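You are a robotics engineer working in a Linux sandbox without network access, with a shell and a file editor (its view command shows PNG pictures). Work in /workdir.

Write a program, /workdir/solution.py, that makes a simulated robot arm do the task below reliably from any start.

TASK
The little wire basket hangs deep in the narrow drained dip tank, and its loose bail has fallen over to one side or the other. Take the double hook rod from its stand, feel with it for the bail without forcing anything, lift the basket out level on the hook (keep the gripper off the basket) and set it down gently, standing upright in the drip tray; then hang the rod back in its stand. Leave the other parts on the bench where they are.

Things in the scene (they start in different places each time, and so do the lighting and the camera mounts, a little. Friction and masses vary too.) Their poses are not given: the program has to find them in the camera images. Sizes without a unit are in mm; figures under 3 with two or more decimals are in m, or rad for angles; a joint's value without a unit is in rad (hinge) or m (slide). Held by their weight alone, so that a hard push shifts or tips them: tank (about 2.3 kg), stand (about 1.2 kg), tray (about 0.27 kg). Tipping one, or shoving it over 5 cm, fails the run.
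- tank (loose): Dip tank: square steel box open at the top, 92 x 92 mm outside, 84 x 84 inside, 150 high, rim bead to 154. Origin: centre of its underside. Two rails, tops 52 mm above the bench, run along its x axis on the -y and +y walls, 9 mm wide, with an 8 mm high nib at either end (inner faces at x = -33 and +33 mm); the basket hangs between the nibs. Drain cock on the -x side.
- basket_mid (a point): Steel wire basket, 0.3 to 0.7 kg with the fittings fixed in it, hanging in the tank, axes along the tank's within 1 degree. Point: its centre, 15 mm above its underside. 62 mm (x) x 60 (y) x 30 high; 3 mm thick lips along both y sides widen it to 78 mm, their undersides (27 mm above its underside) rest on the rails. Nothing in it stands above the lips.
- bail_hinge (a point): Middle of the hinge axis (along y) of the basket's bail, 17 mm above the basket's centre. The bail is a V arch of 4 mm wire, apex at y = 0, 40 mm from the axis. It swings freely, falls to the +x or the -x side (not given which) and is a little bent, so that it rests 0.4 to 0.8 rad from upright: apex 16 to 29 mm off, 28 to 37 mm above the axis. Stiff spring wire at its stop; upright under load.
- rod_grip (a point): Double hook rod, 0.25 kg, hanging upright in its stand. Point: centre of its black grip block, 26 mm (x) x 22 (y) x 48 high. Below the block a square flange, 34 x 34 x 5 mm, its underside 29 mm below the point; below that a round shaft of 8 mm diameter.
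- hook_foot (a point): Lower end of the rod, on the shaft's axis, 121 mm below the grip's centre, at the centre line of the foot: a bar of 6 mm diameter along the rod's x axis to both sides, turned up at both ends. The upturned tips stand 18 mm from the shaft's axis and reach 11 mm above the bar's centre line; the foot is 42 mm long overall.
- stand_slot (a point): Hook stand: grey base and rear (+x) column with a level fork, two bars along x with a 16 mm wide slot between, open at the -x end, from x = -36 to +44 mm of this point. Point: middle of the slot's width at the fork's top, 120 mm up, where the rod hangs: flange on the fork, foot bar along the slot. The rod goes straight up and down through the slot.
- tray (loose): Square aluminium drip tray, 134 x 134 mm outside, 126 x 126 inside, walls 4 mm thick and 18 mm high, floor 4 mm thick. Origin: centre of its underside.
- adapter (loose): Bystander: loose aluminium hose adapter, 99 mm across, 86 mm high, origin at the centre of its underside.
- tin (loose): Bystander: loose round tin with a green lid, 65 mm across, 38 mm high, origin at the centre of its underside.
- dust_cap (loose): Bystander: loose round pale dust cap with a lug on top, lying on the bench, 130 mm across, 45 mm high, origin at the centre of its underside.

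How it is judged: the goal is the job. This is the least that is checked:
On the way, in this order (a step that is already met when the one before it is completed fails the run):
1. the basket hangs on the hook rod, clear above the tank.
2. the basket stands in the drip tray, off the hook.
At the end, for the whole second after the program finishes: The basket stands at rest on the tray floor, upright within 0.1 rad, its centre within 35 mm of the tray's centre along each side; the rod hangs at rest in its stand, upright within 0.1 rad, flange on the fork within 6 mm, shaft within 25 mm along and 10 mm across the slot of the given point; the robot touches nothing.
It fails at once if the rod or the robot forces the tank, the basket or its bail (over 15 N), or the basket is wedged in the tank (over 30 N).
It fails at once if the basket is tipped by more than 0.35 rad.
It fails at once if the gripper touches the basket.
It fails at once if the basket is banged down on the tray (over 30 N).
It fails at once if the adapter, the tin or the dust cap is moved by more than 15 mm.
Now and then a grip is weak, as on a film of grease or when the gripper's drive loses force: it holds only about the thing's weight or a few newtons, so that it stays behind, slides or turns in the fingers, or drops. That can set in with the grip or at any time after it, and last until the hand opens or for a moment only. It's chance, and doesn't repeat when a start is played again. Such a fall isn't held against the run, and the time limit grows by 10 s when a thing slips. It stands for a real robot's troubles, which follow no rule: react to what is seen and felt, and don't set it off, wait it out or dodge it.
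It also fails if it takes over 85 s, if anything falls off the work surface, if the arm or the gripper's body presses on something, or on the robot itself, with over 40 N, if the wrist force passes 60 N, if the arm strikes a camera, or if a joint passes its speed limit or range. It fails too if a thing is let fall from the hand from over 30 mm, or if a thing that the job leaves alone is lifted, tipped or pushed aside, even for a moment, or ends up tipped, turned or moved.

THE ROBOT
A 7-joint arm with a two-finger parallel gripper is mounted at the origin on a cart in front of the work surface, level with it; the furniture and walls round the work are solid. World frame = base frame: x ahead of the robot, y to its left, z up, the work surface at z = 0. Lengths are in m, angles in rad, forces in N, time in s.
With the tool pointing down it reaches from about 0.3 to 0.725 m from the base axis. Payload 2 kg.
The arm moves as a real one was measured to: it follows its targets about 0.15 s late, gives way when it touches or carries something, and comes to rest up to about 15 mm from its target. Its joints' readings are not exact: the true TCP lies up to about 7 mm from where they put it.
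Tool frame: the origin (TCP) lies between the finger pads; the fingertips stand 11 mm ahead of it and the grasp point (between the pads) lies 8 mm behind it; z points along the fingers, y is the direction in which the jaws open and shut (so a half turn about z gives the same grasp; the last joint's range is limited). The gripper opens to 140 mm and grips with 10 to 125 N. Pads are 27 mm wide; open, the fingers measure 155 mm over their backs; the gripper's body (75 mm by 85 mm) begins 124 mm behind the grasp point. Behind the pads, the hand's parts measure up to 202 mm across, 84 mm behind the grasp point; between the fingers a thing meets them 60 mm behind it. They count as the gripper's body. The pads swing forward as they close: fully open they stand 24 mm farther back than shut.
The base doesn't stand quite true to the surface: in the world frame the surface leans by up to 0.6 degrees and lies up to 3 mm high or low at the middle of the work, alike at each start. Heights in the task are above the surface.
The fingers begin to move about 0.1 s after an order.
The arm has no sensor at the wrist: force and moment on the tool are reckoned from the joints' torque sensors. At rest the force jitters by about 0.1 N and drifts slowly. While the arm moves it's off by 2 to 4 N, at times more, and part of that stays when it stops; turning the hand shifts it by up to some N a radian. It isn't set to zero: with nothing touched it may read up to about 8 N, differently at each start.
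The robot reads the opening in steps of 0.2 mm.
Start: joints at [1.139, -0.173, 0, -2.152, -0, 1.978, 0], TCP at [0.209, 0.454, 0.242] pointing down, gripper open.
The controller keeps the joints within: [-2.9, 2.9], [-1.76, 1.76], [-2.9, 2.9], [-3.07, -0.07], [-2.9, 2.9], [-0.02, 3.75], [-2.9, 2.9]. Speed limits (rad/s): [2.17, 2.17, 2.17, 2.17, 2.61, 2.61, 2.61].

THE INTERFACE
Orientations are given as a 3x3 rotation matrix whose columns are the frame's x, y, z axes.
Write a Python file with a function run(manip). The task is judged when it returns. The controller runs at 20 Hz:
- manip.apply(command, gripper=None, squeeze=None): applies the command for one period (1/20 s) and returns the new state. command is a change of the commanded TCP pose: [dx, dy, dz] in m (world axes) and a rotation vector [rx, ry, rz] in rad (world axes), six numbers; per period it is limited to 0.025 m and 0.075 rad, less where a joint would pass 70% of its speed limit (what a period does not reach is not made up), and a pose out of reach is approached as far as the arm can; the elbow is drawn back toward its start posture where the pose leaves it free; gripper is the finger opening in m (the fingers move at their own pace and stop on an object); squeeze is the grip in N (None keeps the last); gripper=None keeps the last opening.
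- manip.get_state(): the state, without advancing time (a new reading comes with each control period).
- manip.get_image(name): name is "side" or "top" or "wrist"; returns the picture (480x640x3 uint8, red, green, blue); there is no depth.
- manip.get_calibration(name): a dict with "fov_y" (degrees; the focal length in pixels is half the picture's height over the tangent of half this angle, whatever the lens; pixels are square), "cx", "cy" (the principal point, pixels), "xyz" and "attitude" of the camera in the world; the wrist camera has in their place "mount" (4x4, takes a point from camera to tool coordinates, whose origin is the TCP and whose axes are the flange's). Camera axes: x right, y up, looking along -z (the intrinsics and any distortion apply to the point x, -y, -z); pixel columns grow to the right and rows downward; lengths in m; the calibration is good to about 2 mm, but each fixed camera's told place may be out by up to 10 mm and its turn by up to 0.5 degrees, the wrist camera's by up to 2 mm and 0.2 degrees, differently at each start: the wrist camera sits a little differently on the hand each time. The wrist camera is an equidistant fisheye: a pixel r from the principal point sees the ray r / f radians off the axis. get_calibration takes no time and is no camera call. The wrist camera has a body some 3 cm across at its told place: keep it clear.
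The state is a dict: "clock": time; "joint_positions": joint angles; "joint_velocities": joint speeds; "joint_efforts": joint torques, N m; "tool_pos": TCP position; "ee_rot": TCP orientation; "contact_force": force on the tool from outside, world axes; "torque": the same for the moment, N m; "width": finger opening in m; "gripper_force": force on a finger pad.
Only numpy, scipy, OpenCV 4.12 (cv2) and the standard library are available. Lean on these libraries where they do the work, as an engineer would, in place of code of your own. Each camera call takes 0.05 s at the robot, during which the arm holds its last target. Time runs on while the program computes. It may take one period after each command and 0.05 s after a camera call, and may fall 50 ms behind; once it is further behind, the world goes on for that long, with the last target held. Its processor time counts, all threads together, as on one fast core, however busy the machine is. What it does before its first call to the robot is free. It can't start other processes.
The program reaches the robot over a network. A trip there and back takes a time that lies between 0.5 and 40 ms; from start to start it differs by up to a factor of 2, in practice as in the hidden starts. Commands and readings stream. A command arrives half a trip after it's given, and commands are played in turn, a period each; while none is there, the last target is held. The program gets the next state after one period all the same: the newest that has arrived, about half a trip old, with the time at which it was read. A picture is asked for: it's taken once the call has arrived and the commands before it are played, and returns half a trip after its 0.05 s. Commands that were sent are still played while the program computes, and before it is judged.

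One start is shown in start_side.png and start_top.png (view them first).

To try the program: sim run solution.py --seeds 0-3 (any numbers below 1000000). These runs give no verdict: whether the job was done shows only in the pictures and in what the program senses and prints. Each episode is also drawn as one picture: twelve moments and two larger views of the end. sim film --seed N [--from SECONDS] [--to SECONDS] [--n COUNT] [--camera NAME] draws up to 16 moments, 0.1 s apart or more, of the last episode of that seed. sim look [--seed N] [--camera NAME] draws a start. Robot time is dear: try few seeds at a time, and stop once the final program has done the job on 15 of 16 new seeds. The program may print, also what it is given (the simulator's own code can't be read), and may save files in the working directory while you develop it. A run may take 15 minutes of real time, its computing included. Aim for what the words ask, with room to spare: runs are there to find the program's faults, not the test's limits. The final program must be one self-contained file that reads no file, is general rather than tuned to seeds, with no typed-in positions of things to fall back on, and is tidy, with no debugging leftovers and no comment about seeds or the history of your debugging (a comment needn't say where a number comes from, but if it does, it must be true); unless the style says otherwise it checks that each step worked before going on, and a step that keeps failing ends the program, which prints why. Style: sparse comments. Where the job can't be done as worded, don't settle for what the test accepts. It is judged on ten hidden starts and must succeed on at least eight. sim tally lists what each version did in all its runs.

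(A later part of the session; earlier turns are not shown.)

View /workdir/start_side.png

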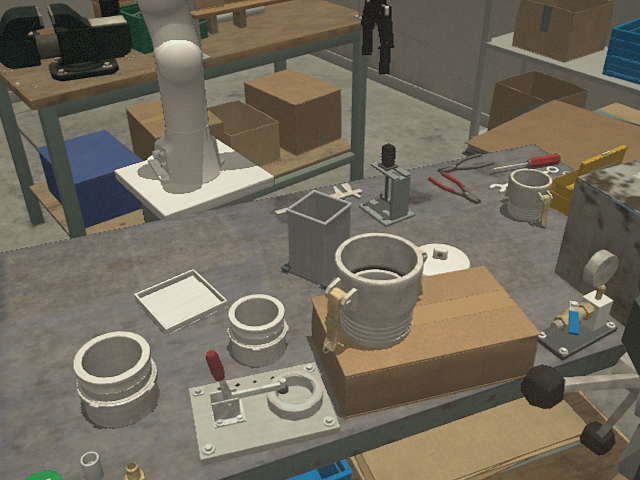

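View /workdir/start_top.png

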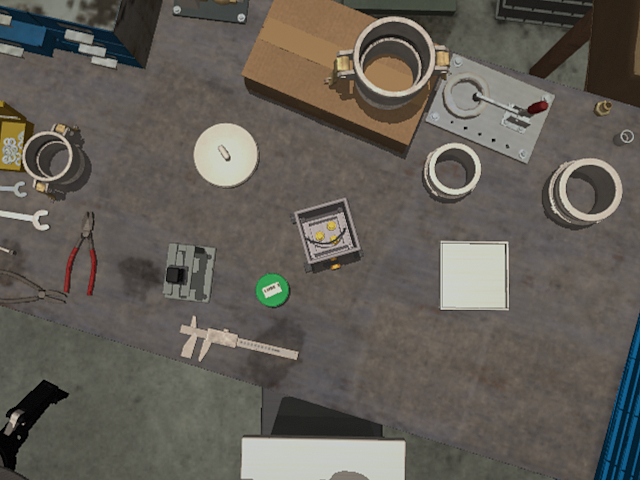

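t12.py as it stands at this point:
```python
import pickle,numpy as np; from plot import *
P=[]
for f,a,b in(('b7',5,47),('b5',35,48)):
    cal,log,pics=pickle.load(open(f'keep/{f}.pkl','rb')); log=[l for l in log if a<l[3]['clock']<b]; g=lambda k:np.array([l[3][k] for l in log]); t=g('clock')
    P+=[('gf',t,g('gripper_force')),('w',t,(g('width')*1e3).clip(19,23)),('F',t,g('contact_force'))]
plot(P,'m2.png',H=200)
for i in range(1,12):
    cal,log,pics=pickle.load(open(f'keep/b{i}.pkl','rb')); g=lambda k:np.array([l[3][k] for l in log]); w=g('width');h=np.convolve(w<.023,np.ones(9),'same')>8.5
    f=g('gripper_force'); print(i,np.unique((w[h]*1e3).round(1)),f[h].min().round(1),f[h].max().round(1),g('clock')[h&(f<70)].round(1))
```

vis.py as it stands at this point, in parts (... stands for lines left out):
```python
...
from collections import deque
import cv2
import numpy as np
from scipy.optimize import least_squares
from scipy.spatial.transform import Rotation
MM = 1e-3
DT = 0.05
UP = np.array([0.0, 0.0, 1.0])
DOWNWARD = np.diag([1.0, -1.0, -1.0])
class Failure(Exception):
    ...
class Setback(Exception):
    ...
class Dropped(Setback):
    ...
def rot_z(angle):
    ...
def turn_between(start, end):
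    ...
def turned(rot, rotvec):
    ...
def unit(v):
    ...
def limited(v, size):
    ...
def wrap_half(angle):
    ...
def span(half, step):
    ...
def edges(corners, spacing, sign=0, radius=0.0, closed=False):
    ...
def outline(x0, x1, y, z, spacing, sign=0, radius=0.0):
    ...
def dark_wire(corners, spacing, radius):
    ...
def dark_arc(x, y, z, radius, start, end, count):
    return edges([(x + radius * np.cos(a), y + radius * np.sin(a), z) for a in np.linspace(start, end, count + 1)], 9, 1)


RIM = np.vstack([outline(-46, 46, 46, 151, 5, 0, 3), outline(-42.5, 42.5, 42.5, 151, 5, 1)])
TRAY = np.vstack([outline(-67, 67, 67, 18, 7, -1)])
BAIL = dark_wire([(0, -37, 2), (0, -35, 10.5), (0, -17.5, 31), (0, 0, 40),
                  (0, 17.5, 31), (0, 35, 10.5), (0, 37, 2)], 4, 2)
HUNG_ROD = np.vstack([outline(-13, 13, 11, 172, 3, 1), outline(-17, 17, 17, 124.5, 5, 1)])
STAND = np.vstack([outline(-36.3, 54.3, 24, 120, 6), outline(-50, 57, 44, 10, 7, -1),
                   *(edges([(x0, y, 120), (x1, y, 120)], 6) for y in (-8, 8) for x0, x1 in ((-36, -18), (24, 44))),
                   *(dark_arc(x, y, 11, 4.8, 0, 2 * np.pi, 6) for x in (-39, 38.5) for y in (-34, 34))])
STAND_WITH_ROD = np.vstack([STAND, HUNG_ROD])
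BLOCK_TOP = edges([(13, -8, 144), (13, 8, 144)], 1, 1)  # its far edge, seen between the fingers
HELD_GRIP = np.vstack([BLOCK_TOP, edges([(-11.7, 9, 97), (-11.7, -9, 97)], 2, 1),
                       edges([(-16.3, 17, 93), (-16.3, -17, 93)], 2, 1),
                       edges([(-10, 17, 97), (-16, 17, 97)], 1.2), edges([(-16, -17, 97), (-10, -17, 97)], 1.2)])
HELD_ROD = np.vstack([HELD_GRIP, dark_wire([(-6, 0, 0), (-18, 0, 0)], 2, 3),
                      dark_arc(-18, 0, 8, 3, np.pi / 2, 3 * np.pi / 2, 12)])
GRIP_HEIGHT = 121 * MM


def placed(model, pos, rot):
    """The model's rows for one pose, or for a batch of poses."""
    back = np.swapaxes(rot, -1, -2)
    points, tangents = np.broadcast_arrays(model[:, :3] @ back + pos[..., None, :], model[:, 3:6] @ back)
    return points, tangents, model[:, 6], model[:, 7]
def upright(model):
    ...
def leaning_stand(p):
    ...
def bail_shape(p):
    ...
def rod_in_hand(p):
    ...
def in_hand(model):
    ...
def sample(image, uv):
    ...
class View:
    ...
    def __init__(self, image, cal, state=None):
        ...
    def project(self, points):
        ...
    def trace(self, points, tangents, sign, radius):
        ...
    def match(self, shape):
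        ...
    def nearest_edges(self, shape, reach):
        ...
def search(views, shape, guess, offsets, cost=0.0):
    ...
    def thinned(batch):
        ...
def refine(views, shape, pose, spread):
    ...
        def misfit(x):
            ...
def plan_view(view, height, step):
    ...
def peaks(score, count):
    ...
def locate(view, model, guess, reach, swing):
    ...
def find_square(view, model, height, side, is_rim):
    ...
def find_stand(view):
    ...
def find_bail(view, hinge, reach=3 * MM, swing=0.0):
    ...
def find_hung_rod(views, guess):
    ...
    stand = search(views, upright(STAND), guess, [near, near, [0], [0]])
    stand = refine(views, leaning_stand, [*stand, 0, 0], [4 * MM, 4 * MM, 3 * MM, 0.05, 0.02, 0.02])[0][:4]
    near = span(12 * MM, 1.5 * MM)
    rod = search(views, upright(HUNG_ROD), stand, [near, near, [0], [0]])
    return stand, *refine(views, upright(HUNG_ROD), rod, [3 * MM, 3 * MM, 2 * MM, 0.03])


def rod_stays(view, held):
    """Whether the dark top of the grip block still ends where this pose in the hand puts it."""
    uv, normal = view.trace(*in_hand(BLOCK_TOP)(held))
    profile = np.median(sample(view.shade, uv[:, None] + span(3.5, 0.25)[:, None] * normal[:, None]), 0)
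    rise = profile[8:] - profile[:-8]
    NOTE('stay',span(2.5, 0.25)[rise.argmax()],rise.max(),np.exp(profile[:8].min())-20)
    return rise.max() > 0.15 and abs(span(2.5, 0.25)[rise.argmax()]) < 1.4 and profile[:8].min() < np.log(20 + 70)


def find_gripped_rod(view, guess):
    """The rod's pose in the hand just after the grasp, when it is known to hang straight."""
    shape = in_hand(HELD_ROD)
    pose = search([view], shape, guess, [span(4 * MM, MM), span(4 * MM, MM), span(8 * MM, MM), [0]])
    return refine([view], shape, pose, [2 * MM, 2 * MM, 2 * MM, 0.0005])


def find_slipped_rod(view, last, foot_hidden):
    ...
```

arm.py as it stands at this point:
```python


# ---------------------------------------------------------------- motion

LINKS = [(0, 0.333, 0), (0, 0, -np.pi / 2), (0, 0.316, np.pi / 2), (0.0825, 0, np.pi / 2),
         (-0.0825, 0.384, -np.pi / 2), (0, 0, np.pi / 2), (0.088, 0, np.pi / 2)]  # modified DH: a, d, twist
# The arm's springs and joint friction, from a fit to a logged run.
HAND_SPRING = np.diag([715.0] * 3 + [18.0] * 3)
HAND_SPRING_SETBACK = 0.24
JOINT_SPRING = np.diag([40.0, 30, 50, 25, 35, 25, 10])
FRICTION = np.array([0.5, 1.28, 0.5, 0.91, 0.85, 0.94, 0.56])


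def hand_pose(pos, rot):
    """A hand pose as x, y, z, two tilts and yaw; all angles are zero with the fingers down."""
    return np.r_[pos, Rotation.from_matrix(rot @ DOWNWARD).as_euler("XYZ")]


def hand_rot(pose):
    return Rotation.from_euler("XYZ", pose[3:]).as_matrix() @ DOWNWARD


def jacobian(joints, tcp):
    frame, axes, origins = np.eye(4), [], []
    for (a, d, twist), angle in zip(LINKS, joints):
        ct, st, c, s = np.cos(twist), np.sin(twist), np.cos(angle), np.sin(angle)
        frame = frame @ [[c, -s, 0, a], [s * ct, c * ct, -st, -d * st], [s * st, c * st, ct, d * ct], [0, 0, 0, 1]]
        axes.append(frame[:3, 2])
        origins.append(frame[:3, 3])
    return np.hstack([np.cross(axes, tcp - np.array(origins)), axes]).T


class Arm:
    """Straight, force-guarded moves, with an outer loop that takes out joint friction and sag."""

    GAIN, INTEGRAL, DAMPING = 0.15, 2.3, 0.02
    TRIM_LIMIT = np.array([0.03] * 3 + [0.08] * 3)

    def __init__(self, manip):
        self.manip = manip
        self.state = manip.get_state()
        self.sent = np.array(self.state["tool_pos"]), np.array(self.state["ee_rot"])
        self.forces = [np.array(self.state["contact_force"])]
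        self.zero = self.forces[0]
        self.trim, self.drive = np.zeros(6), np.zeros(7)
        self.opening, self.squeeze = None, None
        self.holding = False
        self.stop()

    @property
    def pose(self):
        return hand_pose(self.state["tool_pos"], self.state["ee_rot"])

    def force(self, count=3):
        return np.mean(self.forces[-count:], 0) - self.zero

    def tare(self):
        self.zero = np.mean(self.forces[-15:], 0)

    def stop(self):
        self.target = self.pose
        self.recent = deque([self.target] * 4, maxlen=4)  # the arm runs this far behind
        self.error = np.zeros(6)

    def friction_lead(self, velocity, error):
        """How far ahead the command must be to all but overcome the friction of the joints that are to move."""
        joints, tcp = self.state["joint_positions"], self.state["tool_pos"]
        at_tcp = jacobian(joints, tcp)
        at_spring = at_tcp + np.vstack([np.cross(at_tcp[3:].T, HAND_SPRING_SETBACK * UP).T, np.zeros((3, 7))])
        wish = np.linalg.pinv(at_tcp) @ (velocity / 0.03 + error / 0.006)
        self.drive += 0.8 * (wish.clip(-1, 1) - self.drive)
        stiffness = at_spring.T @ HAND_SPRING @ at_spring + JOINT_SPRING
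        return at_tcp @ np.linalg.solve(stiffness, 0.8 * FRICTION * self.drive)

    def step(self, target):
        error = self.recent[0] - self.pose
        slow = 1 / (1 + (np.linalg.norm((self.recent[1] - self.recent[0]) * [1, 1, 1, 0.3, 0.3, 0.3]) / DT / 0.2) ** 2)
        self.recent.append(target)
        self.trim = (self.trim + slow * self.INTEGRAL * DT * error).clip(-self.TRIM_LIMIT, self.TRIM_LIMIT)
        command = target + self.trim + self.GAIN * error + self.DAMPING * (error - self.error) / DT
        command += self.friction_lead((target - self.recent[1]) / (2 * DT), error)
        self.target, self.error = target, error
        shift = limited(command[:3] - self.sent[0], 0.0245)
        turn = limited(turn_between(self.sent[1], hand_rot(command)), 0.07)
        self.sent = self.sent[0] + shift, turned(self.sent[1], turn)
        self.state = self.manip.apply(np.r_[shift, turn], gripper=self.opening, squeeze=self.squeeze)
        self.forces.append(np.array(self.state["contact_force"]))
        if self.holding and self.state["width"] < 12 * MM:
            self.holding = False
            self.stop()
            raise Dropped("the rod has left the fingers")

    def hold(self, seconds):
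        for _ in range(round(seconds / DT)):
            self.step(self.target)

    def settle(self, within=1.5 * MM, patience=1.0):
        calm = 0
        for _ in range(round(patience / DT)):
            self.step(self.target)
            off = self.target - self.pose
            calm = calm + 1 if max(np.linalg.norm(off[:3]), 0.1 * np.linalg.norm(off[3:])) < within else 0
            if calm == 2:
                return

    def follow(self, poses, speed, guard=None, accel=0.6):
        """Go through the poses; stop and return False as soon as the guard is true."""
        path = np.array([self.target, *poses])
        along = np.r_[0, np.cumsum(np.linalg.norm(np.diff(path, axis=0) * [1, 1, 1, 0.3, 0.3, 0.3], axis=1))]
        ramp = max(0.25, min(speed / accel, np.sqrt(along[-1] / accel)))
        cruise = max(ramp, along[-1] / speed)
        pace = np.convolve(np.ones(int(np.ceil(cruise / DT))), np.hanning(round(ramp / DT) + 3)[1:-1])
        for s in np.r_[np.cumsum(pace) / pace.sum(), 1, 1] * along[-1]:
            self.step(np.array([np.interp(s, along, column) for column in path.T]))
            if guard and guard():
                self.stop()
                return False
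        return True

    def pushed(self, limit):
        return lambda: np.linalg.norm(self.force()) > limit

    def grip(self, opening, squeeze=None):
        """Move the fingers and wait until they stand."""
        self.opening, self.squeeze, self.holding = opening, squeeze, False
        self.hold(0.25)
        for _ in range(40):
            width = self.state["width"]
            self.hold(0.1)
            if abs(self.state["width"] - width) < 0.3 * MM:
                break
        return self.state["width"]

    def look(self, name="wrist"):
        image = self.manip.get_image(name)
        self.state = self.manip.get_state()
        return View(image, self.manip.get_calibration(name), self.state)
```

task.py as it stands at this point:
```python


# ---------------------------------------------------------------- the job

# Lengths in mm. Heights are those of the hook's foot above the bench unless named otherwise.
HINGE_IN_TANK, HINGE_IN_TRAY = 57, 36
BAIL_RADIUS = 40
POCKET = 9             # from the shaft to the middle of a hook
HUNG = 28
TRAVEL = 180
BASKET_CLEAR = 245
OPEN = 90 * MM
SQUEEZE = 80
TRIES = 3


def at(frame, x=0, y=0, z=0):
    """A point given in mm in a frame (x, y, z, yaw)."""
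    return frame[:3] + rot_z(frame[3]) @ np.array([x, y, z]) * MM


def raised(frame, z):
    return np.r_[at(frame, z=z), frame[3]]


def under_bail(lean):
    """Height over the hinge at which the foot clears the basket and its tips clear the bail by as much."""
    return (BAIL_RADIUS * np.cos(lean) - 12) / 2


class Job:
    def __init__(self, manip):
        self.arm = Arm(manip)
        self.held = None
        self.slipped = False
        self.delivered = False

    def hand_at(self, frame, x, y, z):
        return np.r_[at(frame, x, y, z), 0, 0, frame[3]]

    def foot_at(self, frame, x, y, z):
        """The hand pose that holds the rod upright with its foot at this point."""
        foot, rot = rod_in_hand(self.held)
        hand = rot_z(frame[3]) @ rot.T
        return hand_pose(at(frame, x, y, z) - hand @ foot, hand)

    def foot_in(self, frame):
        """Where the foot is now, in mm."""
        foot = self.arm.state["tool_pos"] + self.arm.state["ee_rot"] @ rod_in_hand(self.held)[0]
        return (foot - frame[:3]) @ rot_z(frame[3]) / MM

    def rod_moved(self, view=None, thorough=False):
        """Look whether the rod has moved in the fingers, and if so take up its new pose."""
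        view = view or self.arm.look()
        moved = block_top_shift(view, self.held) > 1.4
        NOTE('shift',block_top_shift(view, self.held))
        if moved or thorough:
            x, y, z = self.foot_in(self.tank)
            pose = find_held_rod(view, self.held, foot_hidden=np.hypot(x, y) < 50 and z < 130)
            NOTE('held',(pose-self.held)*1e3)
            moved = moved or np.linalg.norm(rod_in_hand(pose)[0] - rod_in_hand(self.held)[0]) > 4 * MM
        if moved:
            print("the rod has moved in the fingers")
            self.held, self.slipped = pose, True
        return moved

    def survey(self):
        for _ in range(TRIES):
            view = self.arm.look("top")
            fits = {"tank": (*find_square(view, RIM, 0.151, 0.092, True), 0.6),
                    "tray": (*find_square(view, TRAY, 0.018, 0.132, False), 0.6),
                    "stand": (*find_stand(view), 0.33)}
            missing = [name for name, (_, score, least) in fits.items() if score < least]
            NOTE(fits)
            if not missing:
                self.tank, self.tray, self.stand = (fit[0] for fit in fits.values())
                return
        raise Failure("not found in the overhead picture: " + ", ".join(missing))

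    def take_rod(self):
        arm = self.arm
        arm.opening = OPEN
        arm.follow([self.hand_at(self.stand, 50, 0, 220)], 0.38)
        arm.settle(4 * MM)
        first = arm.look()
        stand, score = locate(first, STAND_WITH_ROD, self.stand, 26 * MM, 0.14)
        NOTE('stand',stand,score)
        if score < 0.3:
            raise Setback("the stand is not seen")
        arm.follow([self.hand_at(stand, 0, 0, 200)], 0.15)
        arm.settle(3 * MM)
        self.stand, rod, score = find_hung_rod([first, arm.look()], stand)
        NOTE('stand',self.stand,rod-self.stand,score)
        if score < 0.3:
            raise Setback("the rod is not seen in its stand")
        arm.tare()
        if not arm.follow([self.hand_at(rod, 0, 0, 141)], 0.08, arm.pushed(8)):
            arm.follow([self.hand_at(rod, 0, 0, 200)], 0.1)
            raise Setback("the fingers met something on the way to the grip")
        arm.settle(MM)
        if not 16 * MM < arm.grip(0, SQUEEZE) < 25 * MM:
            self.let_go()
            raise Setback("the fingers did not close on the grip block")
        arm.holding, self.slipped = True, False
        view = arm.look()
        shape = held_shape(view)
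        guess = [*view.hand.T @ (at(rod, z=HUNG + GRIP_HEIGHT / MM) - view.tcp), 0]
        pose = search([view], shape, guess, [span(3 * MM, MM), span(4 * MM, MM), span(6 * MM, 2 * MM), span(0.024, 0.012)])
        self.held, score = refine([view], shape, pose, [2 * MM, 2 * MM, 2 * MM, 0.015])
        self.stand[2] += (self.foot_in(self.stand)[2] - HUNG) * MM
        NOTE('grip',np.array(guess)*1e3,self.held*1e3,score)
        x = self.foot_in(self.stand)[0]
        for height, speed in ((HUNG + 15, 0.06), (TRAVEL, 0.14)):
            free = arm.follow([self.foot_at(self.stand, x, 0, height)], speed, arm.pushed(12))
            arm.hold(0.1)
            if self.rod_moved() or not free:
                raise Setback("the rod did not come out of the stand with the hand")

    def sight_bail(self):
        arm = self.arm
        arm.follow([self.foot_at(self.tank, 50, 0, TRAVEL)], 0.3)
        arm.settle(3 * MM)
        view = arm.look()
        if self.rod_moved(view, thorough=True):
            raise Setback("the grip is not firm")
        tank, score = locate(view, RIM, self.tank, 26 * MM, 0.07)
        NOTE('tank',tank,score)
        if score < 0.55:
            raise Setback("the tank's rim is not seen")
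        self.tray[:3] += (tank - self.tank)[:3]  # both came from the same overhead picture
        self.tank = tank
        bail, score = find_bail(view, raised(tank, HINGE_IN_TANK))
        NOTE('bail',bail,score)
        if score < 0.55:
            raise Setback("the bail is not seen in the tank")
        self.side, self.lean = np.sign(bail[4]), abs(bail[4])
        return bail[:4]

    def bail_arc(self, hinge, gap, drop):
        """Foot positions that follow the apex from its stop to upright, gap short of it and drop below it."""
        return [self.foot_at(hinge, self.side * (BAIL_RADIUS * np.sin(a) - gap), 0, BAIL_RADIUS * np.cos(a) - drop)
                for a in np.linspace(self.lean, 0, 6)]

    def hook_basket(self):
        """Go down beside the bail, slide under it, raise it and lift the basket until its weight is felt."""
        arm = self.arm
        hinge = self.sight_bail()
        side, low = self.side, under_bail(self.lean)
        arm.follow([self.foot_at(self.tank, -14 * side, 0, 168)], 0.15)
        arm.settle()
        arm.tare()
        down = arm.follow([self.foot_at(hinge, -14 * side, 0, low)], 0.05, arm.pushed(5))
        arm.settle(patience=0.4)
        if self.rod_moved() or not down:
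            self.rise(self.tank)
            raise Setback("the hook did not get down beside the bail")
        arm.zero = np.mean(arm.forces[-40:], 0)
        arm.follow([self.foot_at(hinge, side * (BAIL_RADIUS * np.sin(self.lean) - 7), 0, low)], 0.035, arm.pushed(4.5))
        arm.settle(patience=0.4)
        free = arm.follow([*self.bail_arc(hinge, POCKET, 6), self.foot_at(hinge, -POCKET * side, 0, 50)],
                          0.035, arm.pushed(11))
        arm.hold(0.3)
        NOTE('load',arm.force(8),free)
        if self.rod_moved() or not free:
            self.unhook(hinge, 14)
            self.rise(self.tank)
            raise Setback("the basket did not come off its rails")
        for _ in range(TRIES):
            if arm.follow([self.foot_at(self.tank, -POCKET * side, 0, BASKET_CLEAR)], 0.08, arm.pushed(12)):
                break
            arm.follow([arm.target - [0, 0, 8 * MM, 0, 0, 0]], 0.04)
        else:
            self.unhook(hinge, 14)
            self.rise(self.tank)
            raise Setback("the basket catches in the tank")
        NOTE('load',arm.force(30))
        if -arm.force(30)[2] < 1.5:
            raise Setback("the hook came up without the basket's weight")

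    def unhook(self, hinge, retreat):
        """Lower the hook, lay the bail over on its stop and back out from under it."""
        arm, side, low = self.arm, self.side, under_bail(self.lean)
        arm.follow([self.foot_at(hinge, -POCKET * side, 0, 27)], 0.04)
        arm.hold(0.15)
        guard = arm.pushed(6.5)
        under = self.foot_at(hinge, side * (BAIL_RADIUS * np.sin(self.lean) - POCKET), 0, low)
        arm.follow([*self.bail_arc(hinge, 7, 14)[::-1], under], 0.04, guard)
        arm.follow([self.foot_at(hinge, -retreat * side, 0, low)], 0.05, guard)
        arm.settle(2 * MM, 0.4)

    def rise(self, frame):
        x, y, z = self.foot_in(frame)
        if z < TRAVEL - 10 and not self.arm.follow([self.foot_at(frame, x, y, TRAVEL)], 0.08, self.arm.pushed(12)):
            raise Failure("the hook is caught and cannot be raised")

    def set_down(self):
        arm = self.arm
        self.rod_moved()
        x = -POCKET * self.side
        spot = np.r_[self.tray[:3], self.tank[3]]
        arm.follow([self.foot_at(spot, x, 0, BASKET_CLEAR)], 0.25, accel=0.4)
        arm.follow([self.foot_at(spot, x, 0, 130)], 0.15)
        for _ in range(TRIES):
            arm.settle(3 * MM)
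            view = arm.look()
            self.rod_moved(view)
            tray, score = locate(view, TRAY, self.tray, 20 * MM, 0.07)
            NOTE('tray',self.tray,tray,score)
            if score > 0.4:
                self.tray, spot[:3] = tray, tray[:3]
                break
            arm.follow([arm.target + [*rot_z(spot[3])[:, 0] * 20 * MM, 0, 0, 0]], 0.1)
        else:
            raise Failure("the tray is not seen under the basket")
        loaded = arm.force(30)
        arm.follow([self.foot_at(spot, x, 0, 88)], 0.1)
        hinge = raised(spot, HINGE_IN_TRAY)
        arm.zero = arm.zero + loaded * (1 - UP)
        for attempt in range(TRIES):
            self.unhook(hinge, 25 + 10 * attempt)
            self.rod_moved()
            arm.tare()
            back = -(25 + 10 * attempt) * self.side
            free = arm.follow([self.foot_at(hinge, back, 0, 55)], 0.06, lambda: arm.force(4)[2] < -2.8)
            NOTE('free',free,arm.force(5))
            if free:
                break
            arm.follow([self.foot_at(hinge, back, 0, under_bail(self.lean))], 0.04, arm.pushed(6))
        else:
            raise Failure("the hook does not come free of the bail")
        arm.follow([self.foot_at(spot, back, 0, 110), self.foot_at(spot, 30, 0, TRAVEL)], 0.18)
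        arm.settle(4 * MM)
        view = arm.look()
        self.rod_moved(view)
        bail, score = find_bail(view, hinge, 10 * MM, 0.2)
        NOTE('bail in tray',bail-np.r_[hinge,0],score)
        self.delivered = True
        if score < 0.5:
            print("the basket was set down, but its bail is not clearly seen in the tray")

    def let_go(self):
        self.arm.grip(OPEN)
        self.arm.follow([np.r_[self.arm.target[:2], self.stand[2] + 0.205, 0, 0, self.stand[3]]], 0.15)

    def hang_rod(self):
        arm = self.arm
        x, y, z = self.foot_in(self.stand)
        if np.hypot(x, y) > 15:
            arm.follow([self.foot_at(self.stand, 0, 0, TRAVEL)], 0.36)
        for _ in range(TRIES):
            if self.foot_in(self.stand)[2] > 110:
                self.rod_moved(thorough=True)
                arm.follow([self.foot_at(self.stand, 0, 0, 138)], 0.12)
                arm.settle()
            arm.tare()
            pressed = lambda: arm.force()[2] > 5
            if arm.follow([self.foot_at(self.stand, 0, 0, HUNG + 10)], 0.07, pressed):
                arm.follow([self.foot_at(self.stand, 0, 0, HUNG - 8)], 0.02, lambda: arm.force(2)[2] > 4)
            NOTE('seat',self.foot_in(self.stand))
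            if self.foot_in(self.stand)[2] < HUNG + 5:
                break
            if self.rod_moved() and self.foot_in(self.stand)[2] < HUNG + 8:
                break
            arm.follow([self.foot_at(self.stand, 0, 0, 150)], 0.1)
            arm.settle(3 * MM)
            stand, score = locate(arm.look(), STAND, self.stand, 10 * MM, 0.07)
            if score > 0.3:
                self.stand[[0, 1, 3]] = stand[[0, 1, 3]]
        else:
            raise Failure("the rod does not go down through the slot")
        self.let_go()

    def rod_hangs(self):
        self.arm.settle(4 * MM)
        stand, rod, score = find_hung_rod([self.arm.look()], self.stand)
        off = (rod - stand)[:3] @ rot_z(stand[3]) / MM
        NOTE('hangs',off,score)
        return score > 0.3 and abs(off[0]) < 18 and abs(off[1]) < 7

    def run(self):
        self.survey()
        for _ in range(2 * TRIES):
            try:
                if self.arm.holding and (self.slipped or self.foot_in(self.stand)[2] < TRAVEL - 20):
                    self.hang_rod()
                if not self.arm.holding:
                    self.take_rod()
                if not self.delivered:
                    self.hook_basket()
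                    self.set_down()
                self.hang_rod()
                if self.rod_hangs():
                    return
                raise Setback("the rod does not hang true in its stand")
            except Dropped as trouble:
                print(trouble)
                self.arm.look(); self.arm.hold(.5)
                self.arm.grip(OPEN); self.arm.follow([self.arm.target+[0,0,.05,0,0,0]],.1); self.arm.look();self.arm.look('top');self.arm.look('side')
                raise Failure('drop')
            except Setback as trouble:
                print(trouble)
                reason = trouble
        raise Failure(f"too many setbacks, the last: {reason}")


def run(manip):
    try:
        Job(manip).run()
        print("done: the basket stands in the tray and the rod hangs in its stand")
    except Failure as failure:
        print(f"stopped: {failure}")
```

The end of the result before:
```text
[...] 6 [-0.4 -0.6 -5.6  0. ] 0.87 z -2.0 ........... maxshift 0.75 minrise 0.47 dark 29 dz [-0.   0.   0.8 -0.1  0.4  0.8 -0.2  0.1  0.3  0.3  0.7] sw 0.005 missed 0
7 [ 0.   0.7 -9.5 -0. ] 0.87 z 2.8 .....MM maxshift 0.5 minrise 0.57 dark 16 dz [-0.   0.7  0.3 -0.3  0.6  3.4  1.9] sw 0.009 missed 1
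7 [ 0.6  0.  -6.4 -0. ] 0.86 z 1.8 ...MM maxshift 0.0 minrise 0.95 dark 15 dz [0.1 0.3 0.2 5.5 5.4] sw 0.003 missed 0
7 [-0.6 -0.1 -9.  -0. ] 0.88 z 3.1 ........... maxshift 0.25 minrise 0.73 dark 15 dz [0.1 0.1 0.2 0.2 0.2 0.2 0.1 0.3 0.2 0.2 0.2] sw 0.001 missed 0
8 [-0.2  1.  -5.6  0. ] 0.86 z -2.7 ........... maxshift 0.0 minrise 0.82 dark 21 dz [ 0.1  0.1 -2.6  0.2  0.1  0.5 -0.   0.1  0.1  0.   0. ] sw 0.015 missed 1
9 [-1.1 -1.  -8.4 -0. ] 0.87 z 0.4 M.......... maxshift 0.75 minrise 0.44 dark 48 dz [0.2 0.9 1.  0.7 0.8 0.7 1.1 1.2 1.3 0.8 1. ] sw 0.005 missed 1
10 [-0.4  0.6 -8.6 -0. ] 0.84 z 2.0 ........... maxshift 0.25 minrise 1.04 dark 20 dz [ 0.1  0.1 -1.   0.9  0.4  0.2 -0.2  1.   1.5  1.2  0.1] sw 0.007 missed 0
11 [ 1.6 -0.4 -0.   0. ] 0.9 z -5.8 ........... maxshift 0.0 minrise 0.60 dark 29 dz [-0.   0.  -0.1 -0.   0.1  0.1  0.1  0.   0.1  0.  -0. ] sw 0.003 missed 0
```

```bash
cd /workdir; cat > t13.py <<'E'
import pickle; import vis; from vis import *
tz={1:(-.1,.3),2:(-2.5,-1.3),3:(2.1,1.2),4:(-2.5,-1.6),6:(-1.1,3.5),8:(.4,2.3),9:(1,3.2),10:(-.9,-.3),11:(-2.4,2.4)}
for i,(zt,zy) in tz.items():
    cal,log,pics=pickle.load(open(f'keep/b{i}.pkl','rb')); g=lambda k:np.array([l[3][k] for l in log]); t=g('clock');F=g('contact_force')[:,2];Z=g('tool_pos')[:,2]
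    p0=[p for p in pics if p[0]=='wrist' and p[2]['width']<.03][0]; p,_=find_gripped_rod(View(p0[1],cal['wrist']),[0,0,-.007,0])
    def edge(a,b,s):
        k=[k for k in range(len(t)) if a<t[k]<b]; return max(k,key=lambda k:s*(F[k-12:k].mean()-F[k:k+12].mean()))
    k1=edge(15,22,1);k2=edge(23,30,-1); foot=(Z-p[2])*1e3-121
    v=[np.linalg.norm(q[2]['joint_velocities']).round(2) for q in pics[1:3]]
    print(i,'held z %.1f'%(p[2]*1e3),'pickup %.1f'%(foot[k1]-zt-57),'touchdown %.1f'%(foot[k2]-zy-36),v)
E
python3 t13.py
```

```text
1 held z -8.0 pickup 36.5 touchdown 33.3 [np.float64(0.27), np.float64(0.18)]
2 held z -9.7 pickup 35.5 touchdown 33.0 [np.float64(0.25), np.float64(0.15)]
3 held z -6.0 pickup 30.3 touchdown 30.6 [np.float64(0.25), np.float64(0.14)]
4 held z -3.9 pickup 34.4 touchdown 30.9 [np.float64(0.25), np.float64(0.15)]
6 held z -5.6 pickup 33.8 touchdown 31.4 [np.float64(0.12), np.float64(0.07)]
8 held z -5.6 pickup 32.3 touchdown 31.7 [np.float64(0.12), np.float64(0.08)]
9 held z -8.4 pickup 35.0 touchdown 34.1 [np.float64(0.12), np.float64(0.08)]
10 held z -8.6 pickup 35.7 touchdown 34.6 [np.float64(0.27), np.float64(0.18)]
11 held z -0.0 pickup 31.8 touchdown 28.8 [np.float64(0.1), np.float64(0.06)]
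```

```bash
cd /workdir; python3 - <<'E'
s=open('vis.py').read()
a=s.index('def rod_stays');b=s.index('def find_gripped_rod')
s=s[:a]+'''def block_top_offset(view, held):
    """Pixels from where this pose in the hand puts the dark block's top edge to where it is; nan if not near."""
    uv, normal = view.trace(*in_hand(BLOCK_TOP)(held))
    profile = np.median(sample(view.shade, uv[:, None] + span(4, 0.25)[:, None] * normal[:, None]), 0)
    rise = profile[8:] - profile[:-8]
    dark_inside = profile[:8].min() < np.log(55 + 20)
    return span(3, 0.25)[rise.argmax()] if dark_inside and rise.max() > 0.15 else np.nan


'''+s[b:]
s=s.replace("GRIP_HEIGHT = 121 * MM\n","GRIP_HEIGHT = 121 * MM\n")
open('vis.py','w').write(s)
s=open('arm.py').read()
a=s.index('class Arm:')
s=s[:a]+'''class Arm:
    """Straight, force-guarded moves, with an outer loop that takes out joint friction and sag."""

    GAIN, INTEGRAL, DAMPING = 0.15, 2.3, 0.02
    TRIM_LIMIT = np.array([0.03] * 3 + [0.08] * 3)
    LEVER = np.array([1, 1, 1, 0.3, 0.3, 0.3])  # weighs turns against shifts

    def __init__(self, manip):
        self.manip = manip
        self.state = manip.get_state()
        self.sent = np.array(self.state["tool_pos"]), np.array(self.state["ee_rot"])
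        self.forces = [np.array(self.state["contact_force"])]
        self.zero = self.forces[0]
        self.trim, self.drive = np.zeros(6), np.zeros(7)
        self.opening, self.squeeze, self.holding = None, SQUEEZE, False
        self.stop()

    @property
    def pose(self):
        return hand_pose(self.state["tool_pos"], self.state["ee_rot"])

    @property
    def weak(self):
        return self.holding and self.state["gripper_force"] < 0.9 * self.squeeze

    def force(self, count=3):
        return np.mean(self.forces[-count:], 0) - self.zero

    def tare(self, count=15):
        self.zero = np.mean(self.forces[-count:], 0)

    def pushed(self, limit):
        return lambda: np.linalg.norm(self.force()) > limit

    def stop(self):
        self.target = self.pose
        self.recent = deque([self.target] * 4, maxlen=4)  # the arm runs this far behind its targets
        self.error = np.zeros(6)

    def friction_lead(self, velocity, error):
        """How far ahead the command must be to all but overcome the friction of the joints that are to move."""
        at_tcp = jacobian(self.state["joint_positions"], self.state["tool_pos"])
        at_spring = at_tcp + np.vstack([np.cross(at_tcp[3:].T, HAND_SPRING_SETBACK * UP).T, np.zeros((3, 7))])
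        wish = np.linalg.pinv(at_tcp) @ (velocity / 0.03 + error / 0.006)
        self.drive += 0.8 * (wish.clip(-1, 1) - self.drive)
        stiffness = at_spring.T @ HAND_SPRING @ at_spring + JOINT_SPRING
        return at_tcp @ np.linalg.solve(stiffness, 0.8 * FRICTION * self.drive)

    def step(self, target):
        error = self.recent[0] - self.pose
        speed = np.linalg.norm((self.recent[1] - self.recent[0]) * self.LEVER) / DT
        self.recent.append(target)
        self.trim += self.INTEGRAL * DT * error / (1 + (speed / 0.2) ** 2)
        self.trim = self.trim.clip(-self.TRIM_LIMIT, self.TRIM_LIMIT)
        command = (target + self.trim + self.GAIN * error + self.DAMPING * (error - self.error) / DT
                   + self.friction_lead((target - self.recent[1]) / (2 * DT), error))
        self.target, self.error = target, error
        shift = limited(command[:3] - self.sent[0], 0.0245)
        turn = limited(turn_between(self.sent[1], hand_rot(command)), 0.07)
        self.sent = self.sent[0] + shift, turned(self.sent[1], turn)
        self.state = self.manip.apply(np.r_[shift, turn], gripper=self.opening, squeeze=self.squeeze)
        self.forces.append(np.array(self.state["contact_force"]))
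        if self.holding and self.state["width"] < 12 * MM:
            self.holding = False
            self.stop()
            raise Dropped("the rod has left the fingers")
        if self.weak:
            self.squeeze = FULL_SQUEEZE

    def hold(self, seconds):
        for _ in range(round(seconds / DT)):
            self.step(self.target)

    def settle(self, within=1.5 * MM, patience=1.0):
        calm = 0
        for _ in range(round(patience / DT)):
            before = self.pose
            self.step(self.target)
            off = self.target - self.pose
            near = max(np.linalg.norm(off[:3]), 0.1 * np.linalg.norm(off[3:])) < within
            calm = calm + 1 if near and np.linalg.norm((self.pose - before)[:3]) < 0.5 * MM else 0
            if calm == 2:
                return

    def follow(self, poses, speed, guard=None, accel=0.6):
        """Go through the poses; stop and return False as soon as the guard is true."""
        path = np.array([self.target, *poses])
        along = np.r_[0, np.cumsum(np.linalg.norm(np.diff(path, axis=0) * self.LEVER, axis=1))]
        ramp = max(0.25, min(speed / accel, np.sqrt(along[-1] / accel)))
        cruise = max(ramp, along[-1] / speed)
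        pace = np.convolve(np.ones(int(np.ceil(cruise / DT))), np.hanning(round(ramp / DT) + 3)[1:-1])
        for s in np.r_[np.cumsum(pace) / pace.sum(), 1, 1] * along[-1]:
            self.step(np.array([np.interp(s, along, column) for column in path.T]))
            if guard and guard():
                self.stop()
                return False
        return True

    def grip(self, opening):
        """Move the fingers, wait until they stand and return their opening."""
        self.opening, self.squeeze, self.holding = opening, SQUEEZE, False
        self.hold(0.25)
        for _ in range(40):
            width = self.state["width"]
            self.hold(0.1)
            if abs(self.state["width"] - width) < 0.3 * MM:
                break
        return self.state["width"]

    def look(self, name="wrist", on_hand=False):
        image = self.manip.get_image(name)
        self.state = self.manip.get_state()
        return View(image, self.manip.get_calibration(name), None if on_hand else self.state)
'''
s=s.replace("0.94, 0.56])\n","0.94, 0.56])\nSQUEEZE, FULL_SQUEEZE = 80, 125\n")
open('arm.py','w').write(s)
E
cat > task.py <<'E'


# ---------------------------------------------------------------- the job

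# Lengths here are in mm, and heights are those of the hook's foot unless named otherwise.
HINGE_IN_TANK, HINGE_IN_TRAY = 57, 36
BAIL_RADIUS = 40
POCKET = 9  # from the shaft to the middle of a hook
BESIDE = 14  # from the tank's middle to where the foot passes both wall and bail
HUNG, TRAVEL, BASKET_CLEAR = 28, 180, 245
MOST_SLIDE = 12
OPEN = 90 * MM
TRIES = 3


def at(frame, x=0, y=0, z=0):
    """A point given in mm in a frame (x, y, z, yaw)."""
    return frame[:3] + rot_z(frame[3]) @ np.array([x, y, z]) * MM


def raised(frame, z):
    return np.r_[at(frame, z=z), frame[3]]


def hand_at(frame, x, y, z):
    return np.r_[at(frame, x, y, z), 0, 0, frame[3]]


class Job:
    def __init__(self, manip):
        self.arm = Arm(manip)
        self.tank = self.tray = self.stand = None
        self.gripped = self.held = self.top_offset = None
        self.side = self.lean = None
        self.basket_out = self.delivered = False
        self.setbacks = 0

    # ---- the rod in the hand

    def foot_at(self, frame, x, y, z):
        """The hand pose that holds the rod upright with its foot at this point."""
        foot, rot = rod_in_hand(self.held)
        hand = rot_z(frame[3]) @ rot.T
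        return hand_pose(at(frame, x, y, z) - hand @ foot, hand)

    def foot_in(self, frame):
        foot = self.arm.state["tool_pos"] + self.arm.state["ee_rot"] @ rod_in_hand(self.held)[0]
        return (foot - frame[:3]) @ rot_z(frame[3]) / MM

    def over(self, frame, within):
        return np.hypot(*self.foot_in(frame)[:2]) < within

    def slid_since(self, pose):
        return np.linalg.norm(rod_in_hand(self.held)[0] - rod_in_hand(pose)[0]) / MM

    def check_rod(self):
        """Look at the rod, take up its new pose if it has slipped, and return how far its foot has moved."""
        view, last = self.arm.look(on_hand=True), self.held
        NOTE('top',block_top_offset(view, last),self.top_offset,self.arm.state['gripper_force'])
        if not abs(block_top_offset(view, last) - self.top_offset) < 1.3:
            foot_hidden = self.over(self.tank, 50) and self.foot_in(self.tank)[2] < 130
            self.held = find_slipped_rod(view, last, foot_hidden)
            self.top_offset = block_top_offset(view, self.held)
            print(f"the rod has moved {self.slid_since(last):.0f} mm in the fingers")
            NOTE('held',(self.held-last)*1e3)
        return self.slid_since(last)

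    def grip_is_poor(self):
        return self.arm.weak or self.slid_since(self.gripped) > MOST_SLIDE

    # ---- finding things

    def survey(self):
        for _ in range(TRIES):
            view = self.arm.look("top")
            fits = {"tank": (*find_square(view, RIM, 0.151, 0.092, is_rim=True), 0.6),
                    "tray": (*find_square(view, TRAY, 0.018, 0.132, is_rim=False), 0.6),
                    "stand": (*find_stand(view), 0.33)}
            missing = [name for name, (_, score, least) in fits.items() if score < least]
            NOTE('survey',*[f[1] for f in fits.values()])
            if not missing:
                self.tank, self.tray, self.stand = (fit[0] for fit in fits.values())
                return
        raise Failure("not found in the overhead picture: " + ", ".join(missing))

    def viewpoint(self):
        """Hand offset that puts the camera over a thing; another one after each setback."""
        return ((50, 0), (68, -20), (40, 20))[self.setbacks % 3]

    def sight_rod(self):
        arm = self.arm
        arm.follow([hand_at(self.stand, *self.viewpoint(), 220)], 0.38)
        arm.settle(4 * MM)
        first = arm.look()
        stand, score = locate(first, STAND_WITH_ROD, self.stand, 26 * MM, 0.14)
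        NOTE('stand',stand,score)
        if score < 0.3:
            raise Setback("the stand is not seen")
        arm.follow([hand_at(stand, 0, 0, 200)], 0.15)
        arm.settle(3 * MM)
        self.stand, rod, score = find_hung_rod([first, arm.look()], stand)
        NOTE('rod',self.stand,rod-self.stand,score)
        if score < 0.3:
            raise Setback("the rod is not seen in its stand")
        rod[2] = (rod[2] + self.stand[2]) / 2
        return rod

    def sight_bail(self):
        arm = self.arm
        arm.follow([self.foot_at(self.tank, *self.viewpoint(), TRAVEL)], 0.3)
        arm.settle(3 * MM)
        view = arm.look()
        tank, score = locate(view, RIM, self.tank, 26 * MM, 0.07)
        NOTE('tank',tank,score)
        if score < 0.55:
            raise Setback("the tank's rim is not seen")
        self.tray[:3] += (tank - self.tank)[:3]  # both share the overhead camera's error
        self.tank = tank
        bail, score = find_bail(view, raised(tank, HINGE_IN_TANK))
        NOTE('bail',bail,score)
        if score < 0.55:
            raise Setback("the bail is not seen in the tank")
        self.side, self.lean = np.sign(bail[4]), abs(bail[4])
        return bail[:4]

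    # ---- rod and stand

    def take_rod(self):
        arm = self.arm
        arm.opening = OPEN
        rod = self.sight_rod()
        arm.tare()
        if not arm.follow([hand_at(rod, 0, 0, 142)], 0.08, arm.pushed(8)):
            self.let_go()
            raise Setback("the fingers met something on the way to the grip block")
        arm.settle(MM)
        if not 16 * MM < arm.grip(0) < 25 * MM:
            self.let_go()
            raise Setback("the fingers did not close on the grip block")
        view = arm.look(on_hand=True)
        guess = (at(rod, z=HUNG + GRIP_HEIGHT / MM) - arm.state["tool_pos"]) @ arm.state["ee_rot"]
        self.held, score = find_gripped_rod(view, [*guess, 0])
        self.gripped, self.top_offset = self.held, block_top_offset(view, self.held)
        NOTE('grip',guess*1e3,self.held*1e3,score,self.top_offset)
        if score < 0.5:
            self.let_go()
            raise Setback("the rod is not seen between the fingers")
        arm.holding = True
        x, _, z = self.foot_in(self.stand)
        self.stand[2] += (z - HUNG) * MM
        for height, speed in ((HUNG + 15, 0.06), (TRAVEL, 0.14)):
            risen = arm.follow([self.foot_at(self.stand, x, 0, height)], speed, lambda: arm.weak or arm.pushed(12)())
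            arm.hold(0.1)
            if self.check_rod() > 3 or not risen:
                self.hang_rod()
                raise Setback("the rod did not come out of the stand firmly held")

    def let_go(self):
        arm = self.arm
        arm.grip(OPEN)
        height = max(arm.target[2], self.stand[2] + 205 * MM)
        arm.follow([np.r_[arm.target[:2], height, 0, 0, self.stand[3]]], 0.15)

    def hang_rod(self):
        arm = self.arm
        if not self.over(self.stand, 18):
            arm.follow([self.foot_at(self.stand, 0, 0, TRAVEL)], 0.36)
        for _ in range(TRIES):
            if self.foot_in(self.stand)[2] > 118:
                self.check_rod()
                arm.follow([self.foot_at(self.stand, 0, 0, 138)], 0.12)
                arm.settle()
            arm.tare()
            if arm.follow([self.foot_at(self.stand, 0, 0, HUNG + 10)], 0.07, lambda: arm.force()[2] > 5):
                arm.follow([self.foot_at(self.stand, 0, 0, HUNG - 8)], 0.02, lambda: arm.force(2)[2] > 4)
            self.check_rod()
            NOTE('seat',self.foot_in(self.stand))
            if self.foot_in(self.stand)[2] < HUNG + 7:
                self.let_go()
                return
            arm.follow([self.foot_at(self.stand, 0, 0, 150)], 0.1)
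            arm.settle(3 * MM)
            stand, score = locate(arm.look(), STAND, self.stand, 10 * MM, 0.07)
            if score > 0.3:
                self.stand[[0, 1, 3]] = stand[[0, 1, 3]]
        raise Failure("the rod does not go down through the slot")

    def rod_hangs(self):
        self.arm.settle(4 * MM)
        stand, rod, score = find_hung_rod([self.arm.look()], self.stand)
        along, across, _ = (rod - stand)[:3] @ rot_z(stand[3]) / MM
        NOTE('hangs',along,across,score)
        return score > 0.3 and abs(along) < 18 and abs(across) < 7

    # ---- hook and basket

    def low(self, hinge, x):
        """The foot midway between the basket's top and the fallen bail, x toward the bail's side."""
        return self.foot_at(hinge, self.side * x, 0, (BAIL_RADIUS * np.cos(self.lean) - 14) / 2)

    def bail_arc(self, hinge, gap, drop):
        """Foot positions that follow the apex from its stop to upright, gap short of it and drop below it."""
        return [self.foot_at(hinge, self.side * (BAIL_RADIUS * np.sin(a) - gap), 0, BAIL_RADIUS * np.cos(a) - drop)
                for a in np.linspace(self.lean, 0, 6)]

    def hooked(self, frame, z):
        return self.foot_at(frame, -POCKET * self.side, 0, z)

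    def bumped(self):
        """A guard that takes no notice of the basket's weight."""
        x, y, z = self.arm.force()
        return np.hypot(x, y) > 6 or z > 6

    def unhook(self, hinge, retreat):
        """Let the basket down, lay the bail over on its stop and back out from under it."""
        arm = self.arm
        arm.follow([self.hooked(hinge, 24)], 0.04, self.bumped)
        arm.hold(0.15)
        under = self.low(hinge, BAIL_RADIUS * np.sin(self.lean) - POCKET)
        arm.follow([*self.bail_arc(hinge, 7, 16)[::-1], under], 0.04, self.bumped)
        arm.follow([self.low(hinge, -retreat)], 0.05, self.bumped)
        arm.settle(2 * MM, 0.4)

    def leave_tank(self, why):
        x, y, _ = self.foot_in(self.tank)
        if not self.arm.follow([self.foot_at(self.tank, x, y, TRAVEL)], 0.08, self.arm.pushed(11)):
            raise Failure(f"{why}, and the hook is caught in the tank")
        self.check_rod()
        raise Setback(why)

    def hook_basket(self):
        """Go down beside the bail, slide under it, raise it and lift, feeling for contact and for the weight."""
        arm = self.arm
        hinge = self.sight_bail()
        self.check_rod()
        if self.grip_is_poor():
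            raise Setback("the grip is not firm")
        arm.follow([self.foot_at(self.tank, -BESIDE * self.side, 0, 168)], 0.15)
        arm.settle()
        arm.tare()
        if not arm.follow([self.low(hinge, -BESIDE)], 0.05, arm.pushed(5)):
            self.check_rod()
            self.leave_tank("the hook met something on the way down")
        arm.settle(patience=0.4)
        arm.tare(40)
        if self.check_rod():
            arm.follow([self.low(hinge, -BESIDE)], 0.05, self.bumped)
        if self.grip_is_poor():
            self.leave_tank("the grip is not firm")
        arm.follow([self.low(hinge, BAIL_RADIUS * np.sin(self.lean) - 7)], 0.035, arm.pushed(4.5))
        arm.settle(patience=0.4)
        free = arm.follow([*self.bail_arc(hinge, POCKET, 6), self.hooked(hinge, 47)], 0.035, arm.pushed(11))
        arm.hold(0.3)
        NOTE('load',arm.force(8),free)
        for _ in range(TRIES):
            if self.check_rod() > 6 or self.grip_is_poor():
                break
            if not free:
                arm.follow([arm.target - [0, 0, 6 * MM, 0, 0, 0]], 0.04)
            free = arm.follow([self.hooked(self.tank, BASKET_CLEAR)], 0.08, lambda: arm.weak or arm.pushed(12)())
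            if free:
                NOTE('load',arm.force(30))
                if arm.force(30)[2] > -1.5:
                    raise Setback("the hook came up without the basket's weight")
                self.basket_out = True
                return
            arm.hold(0.3)
        self.unhook(hinge, BESIDE)
        self.leave_tank("the basket could not be lifted safely")

    def set_down(self):
        arm = self.arm
        self.check_rod()
        spot = np.r_[self.tray[:3], self.tank[3]]
        arm.follow([self.hooked(spot, BASKET_CLEAR)], 0.25, accel=0.4)
        arm.follow([self.hooked(spot, 130)], 0.15)
        arm.settle(3 * MM)
        tray, score = locate(arm.look(), TRAY, self.tray, 20 * MM, 0.07)
        NOTE('tray',self.tray,tray,score)
        if score < 0.4:
            raise Setback("the tray is not seen under the basket")
        self.tray, spot[:3] = tray, tray[:3]
        self.check_rod()
        arm.zero = arm.zero + arm.force(20) * (1 - UP)
        arm.follow([self.hooked(spot, 88)], 0.1)
        hinge = raised(spot, HINGE_IN_TRAY)
        self.unhook(hinge, 25)
        for retreat in (25, 40, 56):
            self.check_rod()
            arm.follow([self.low(hinge, -retreat)], 0.05, self.bumped)
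            back = -retreat * self.side
            if arm.follow([self.foot_at(hinge, back, 0, 55)], 0.06, lambda: arm.force(6)[2] < -2.5):
                break
            NOTE('caught',arm.force(6))
            arm.follow([self.low(hinge, -retreat)], 0.04, self.bumped)
        else:
            raise Failure("the hook does not come free of the bail")
        arm.follow([self.foot_at(spot, back, 0, 110), self.foot_at(spot, 30, 0, TRAVEL)], 0.18)
        arm.settle(4 * MM)
        bail, score = find_bail(arm.look(), hinge, 10 * MM, 0.2)
        NOTE('bail in tray',bail-np.r_[hinge,0],score,arm.force(20))
        if score < 0.5:
            raise Setback("the basket is not seen standing in the tray")
        self.delivered = True
        self.check_rod()

    # ---- the whole

    def attempt(self):
        arm = self.arm
        if not self.basket_out:
            if arm.holding and self.grip_is_poor():
                self.hang_rod()
            if not arm.holding:
                self.take_rod()
            self.hook_basket()
        if not self.delivered:
            self.set_down()
        if not arm.holding:
            self.take_rod()
        self.hang_rod()
        if not self.rod_hangs():
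            raise Setback("the rod does not hang true in its stand")

    def run(self):
        self.survey()
        while True:
            try:
                return self.attempt()
            except Setback as setback:
                print(setback)
                if isinstance(setback, Dropped):
                    if not self.over(self.stand, 18):
                        self.arm.follow([self.arm.target + [0, 0, 40 * MM, 0, 0, 0]], 0.1)
                        raise Failure("the rod has fallen away from its stand") from None
                    self.let_go()
                self.setbacks += 1
                if self.setbacks > 4:
                    raise Failure(f"too many setbacks, the last being that {setback}") from None


def run(manip):
    try:
        Job(manip).run()
        print("done: the basket stands in the tray and the rod hangs in its stand")
    except Failure as failure:
        print(f"stopped: {failure}")
E
cat > inj.py <<'E'

_PLAN={92213:('load',1),15171:('carry',1),37429:('standlift',6),31408:('descend',1)}
_ap=_Proxy.apply
_JOB=[None]; _ji=Job.__init__
def _j(s,m): _JOB[0]=s; _ji(s,m)
Job.__init__=_j
def _apply(s,c,gripper=None,squeeze=None):
    j=_JOB[0]; key=int(abs(s.m.get_calibration('top')['xyz'][1])*1e7)%100000; kind,n=_PLAN.get(key,('',0)); d=s.__dict__
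    if j.arm.holding and 'left' not in d:
        z=j.foot_in(j.tank)[2]; up=j.arm.recent[-1][2]>j.arm.recent[0][2]+1e-3
        if {'load':j.over(j.tank,40) and up and 98<z<110,'carry':j.basket_out and j.over(j.tray,120),'standlift':j.over(j.stand,18) and z>70,'descend':j.over(j.tank,30) and z<130,'':False}[kind]:
            d['left']=n; NOTE('INJECT',kind)
    if d.get('left',0)>0: d['left']-=1; gripper=.0225
    return _ap(s,c,gripper,squeeze)
_Proxy.apply=_apply
E
cat vis.py arm.py task.py wrap.py inj.py > dev.py; sim run dev.py --seeds 5-6 > o.txt;  grep -vE "drawn|printed" o.txt | cut -c1-150
```

```text
seed 5: ran (44.2 s, 1.12 s of it while the program computed)
  peaks (forces smoothed over 0.04 s; joint_speed as a share of its limit): {'wrist_N': 9.56, 'joint_speed': 0.32}
    0.1 survey 0.96 0.98 0.6
    3.6 stand [ 0.4663  0.2564  0.0008 -0.3805] 0.61
    4.9 rod [ 0.4679  0.2546 -0.0064 -0.3737] [-0.0018  0.0017  0.0011  0.0034] 0.61
    7.1 grip [-0.9568  0.4022 -6.6091] [-0.7946 -0.3196 -7.0042  0.0124] 0.84 -0.25
    8.0 top -0.25 -0.25 79.03
    9.5 top -0.25 -0.25 79.03
    11.9 tank [ 0.5968  0.0268 -0.0025 -0.1868] 0.95
    11.9 bail [ 0.5991  0.0264  0.0545 -0.1882 -0.4762] 0.95
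    12.0 top 0.0 -0.25 79.05
    16.1 top -0.25 -0.25 79.03
    19.7 load [ 2.505  -1.5383 -4.157 ] True
    19.8 top -0.25 -0.25 78.44
    19.9 INJECT load
    20.4 top nan -0.25 122.51
    the rod has moved 5 mm in the fingers
    20.4 held [-1.3866  0.3965  4.7908  0.052 ]
    23.3 load [ 0.5364 -0.1538 -5.3068]
    23.3 top -0.25 -0.25 122.4
    26.9 tray [ 0.4634 -0.2328 -0.0025 -0.2192] [ 0.4619 -0.2347 -0.0015 -0.2201] 0.91
    27.0 top -0.25 -0.25 122.4
    31.7 top -0.25 -0.25 122.9
    34.7 bail in tray [ 0.0034 -0.002  -0.     -0.0028 -0.4872] 0.94 [ 0.0769 -0.5723 -0.5876]
    34.9 top -0.25 -0.25 122.92
    37.1 top -0.25 -0.25 122.94
    41.1 top -0.25 -0.25 123.5
    41.1 seat [ 0.6239  1.0409 30.9861]
    42.8 hangs 0.36 1.24 0.64
    done: the basket stands in the tray and the rod hangs in its stand
    d/r_92213.pkl
seed 6: ran (44.48 s, 1.1 s of it while the program computed)
  peaks (forces smoothed over 0.04 s; joint_speed as a share of its limit): {'wrist_N': 9.83, 'joint_speed': 0.27}
    0.1 survey 0.97 0.98 0.57
    3.3 stand [ 0.5348  0.2723 -0.0027 -0.1657] 0.6
    4.9 rod [ 0.5347  0.2717 -0.0023 -0.1436] [-0.0055  0.0023  0.0024  0.0036] 0.8
    7.4 grip [-0.8903  0.6165 -6.477 ] [ 0.2418 -0.3319 -5.4933  0.0352] 0.87 0.0
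    8.2 top -0.25 0.0 79.26
    9.7 top -0.75 0.0 79.26
    12.0 tank [ 0.5796 -0.0194 -0.0006 -0.1069] 0.93
    12.0 bail [ 0.5831 -0.0205  0.0564 -0.1123 -0.8062] 0.98
    12.1 top 0.0 0.0 79.26
    16.2 top -0.75 0.0 79.23
    20.4 load [-0.3762  1.2202 -5.3143] True
    20.4 top -0.75 0.0 78.6
    22.6 load [-0.4695 -0.0014 -5.9107]
    22.6 top 0.25 0.0 78.6
    23.8 INJECT carry
    26.2 tray [ 0.5114 -0.2979 -0.0006  0.2827] [ 0.5076 -0.2977  0.0031  0.2737] 0.85
    26.3 top nan 0.0 130.28
    the rod has moved 13 mm in the fingers
    26.3 held [-0.5497 -0.5498 13.1425 18.082 ]
    31.3 top 0.25 0.25 130.91
    34.4 bail in tray [ 0.0018 -0.0013 -0.     -0.0071 -0.7756] 0.98 [ 0.7702  0.1106 -0.0885]
    34.7 top 0.25 0.25 130.9
    37.1 top -0.75 0.25 130.9
    41.1 top -0.5 0.25 131.29
    41.1 seat [ 0.6865  0.4083 27.7176]
    43.1 hangs -0.0 0.9 0.65
    done: the basket stands in the tray and the rod hangs in its stand
    d/r_15171.pkl
2 run
```

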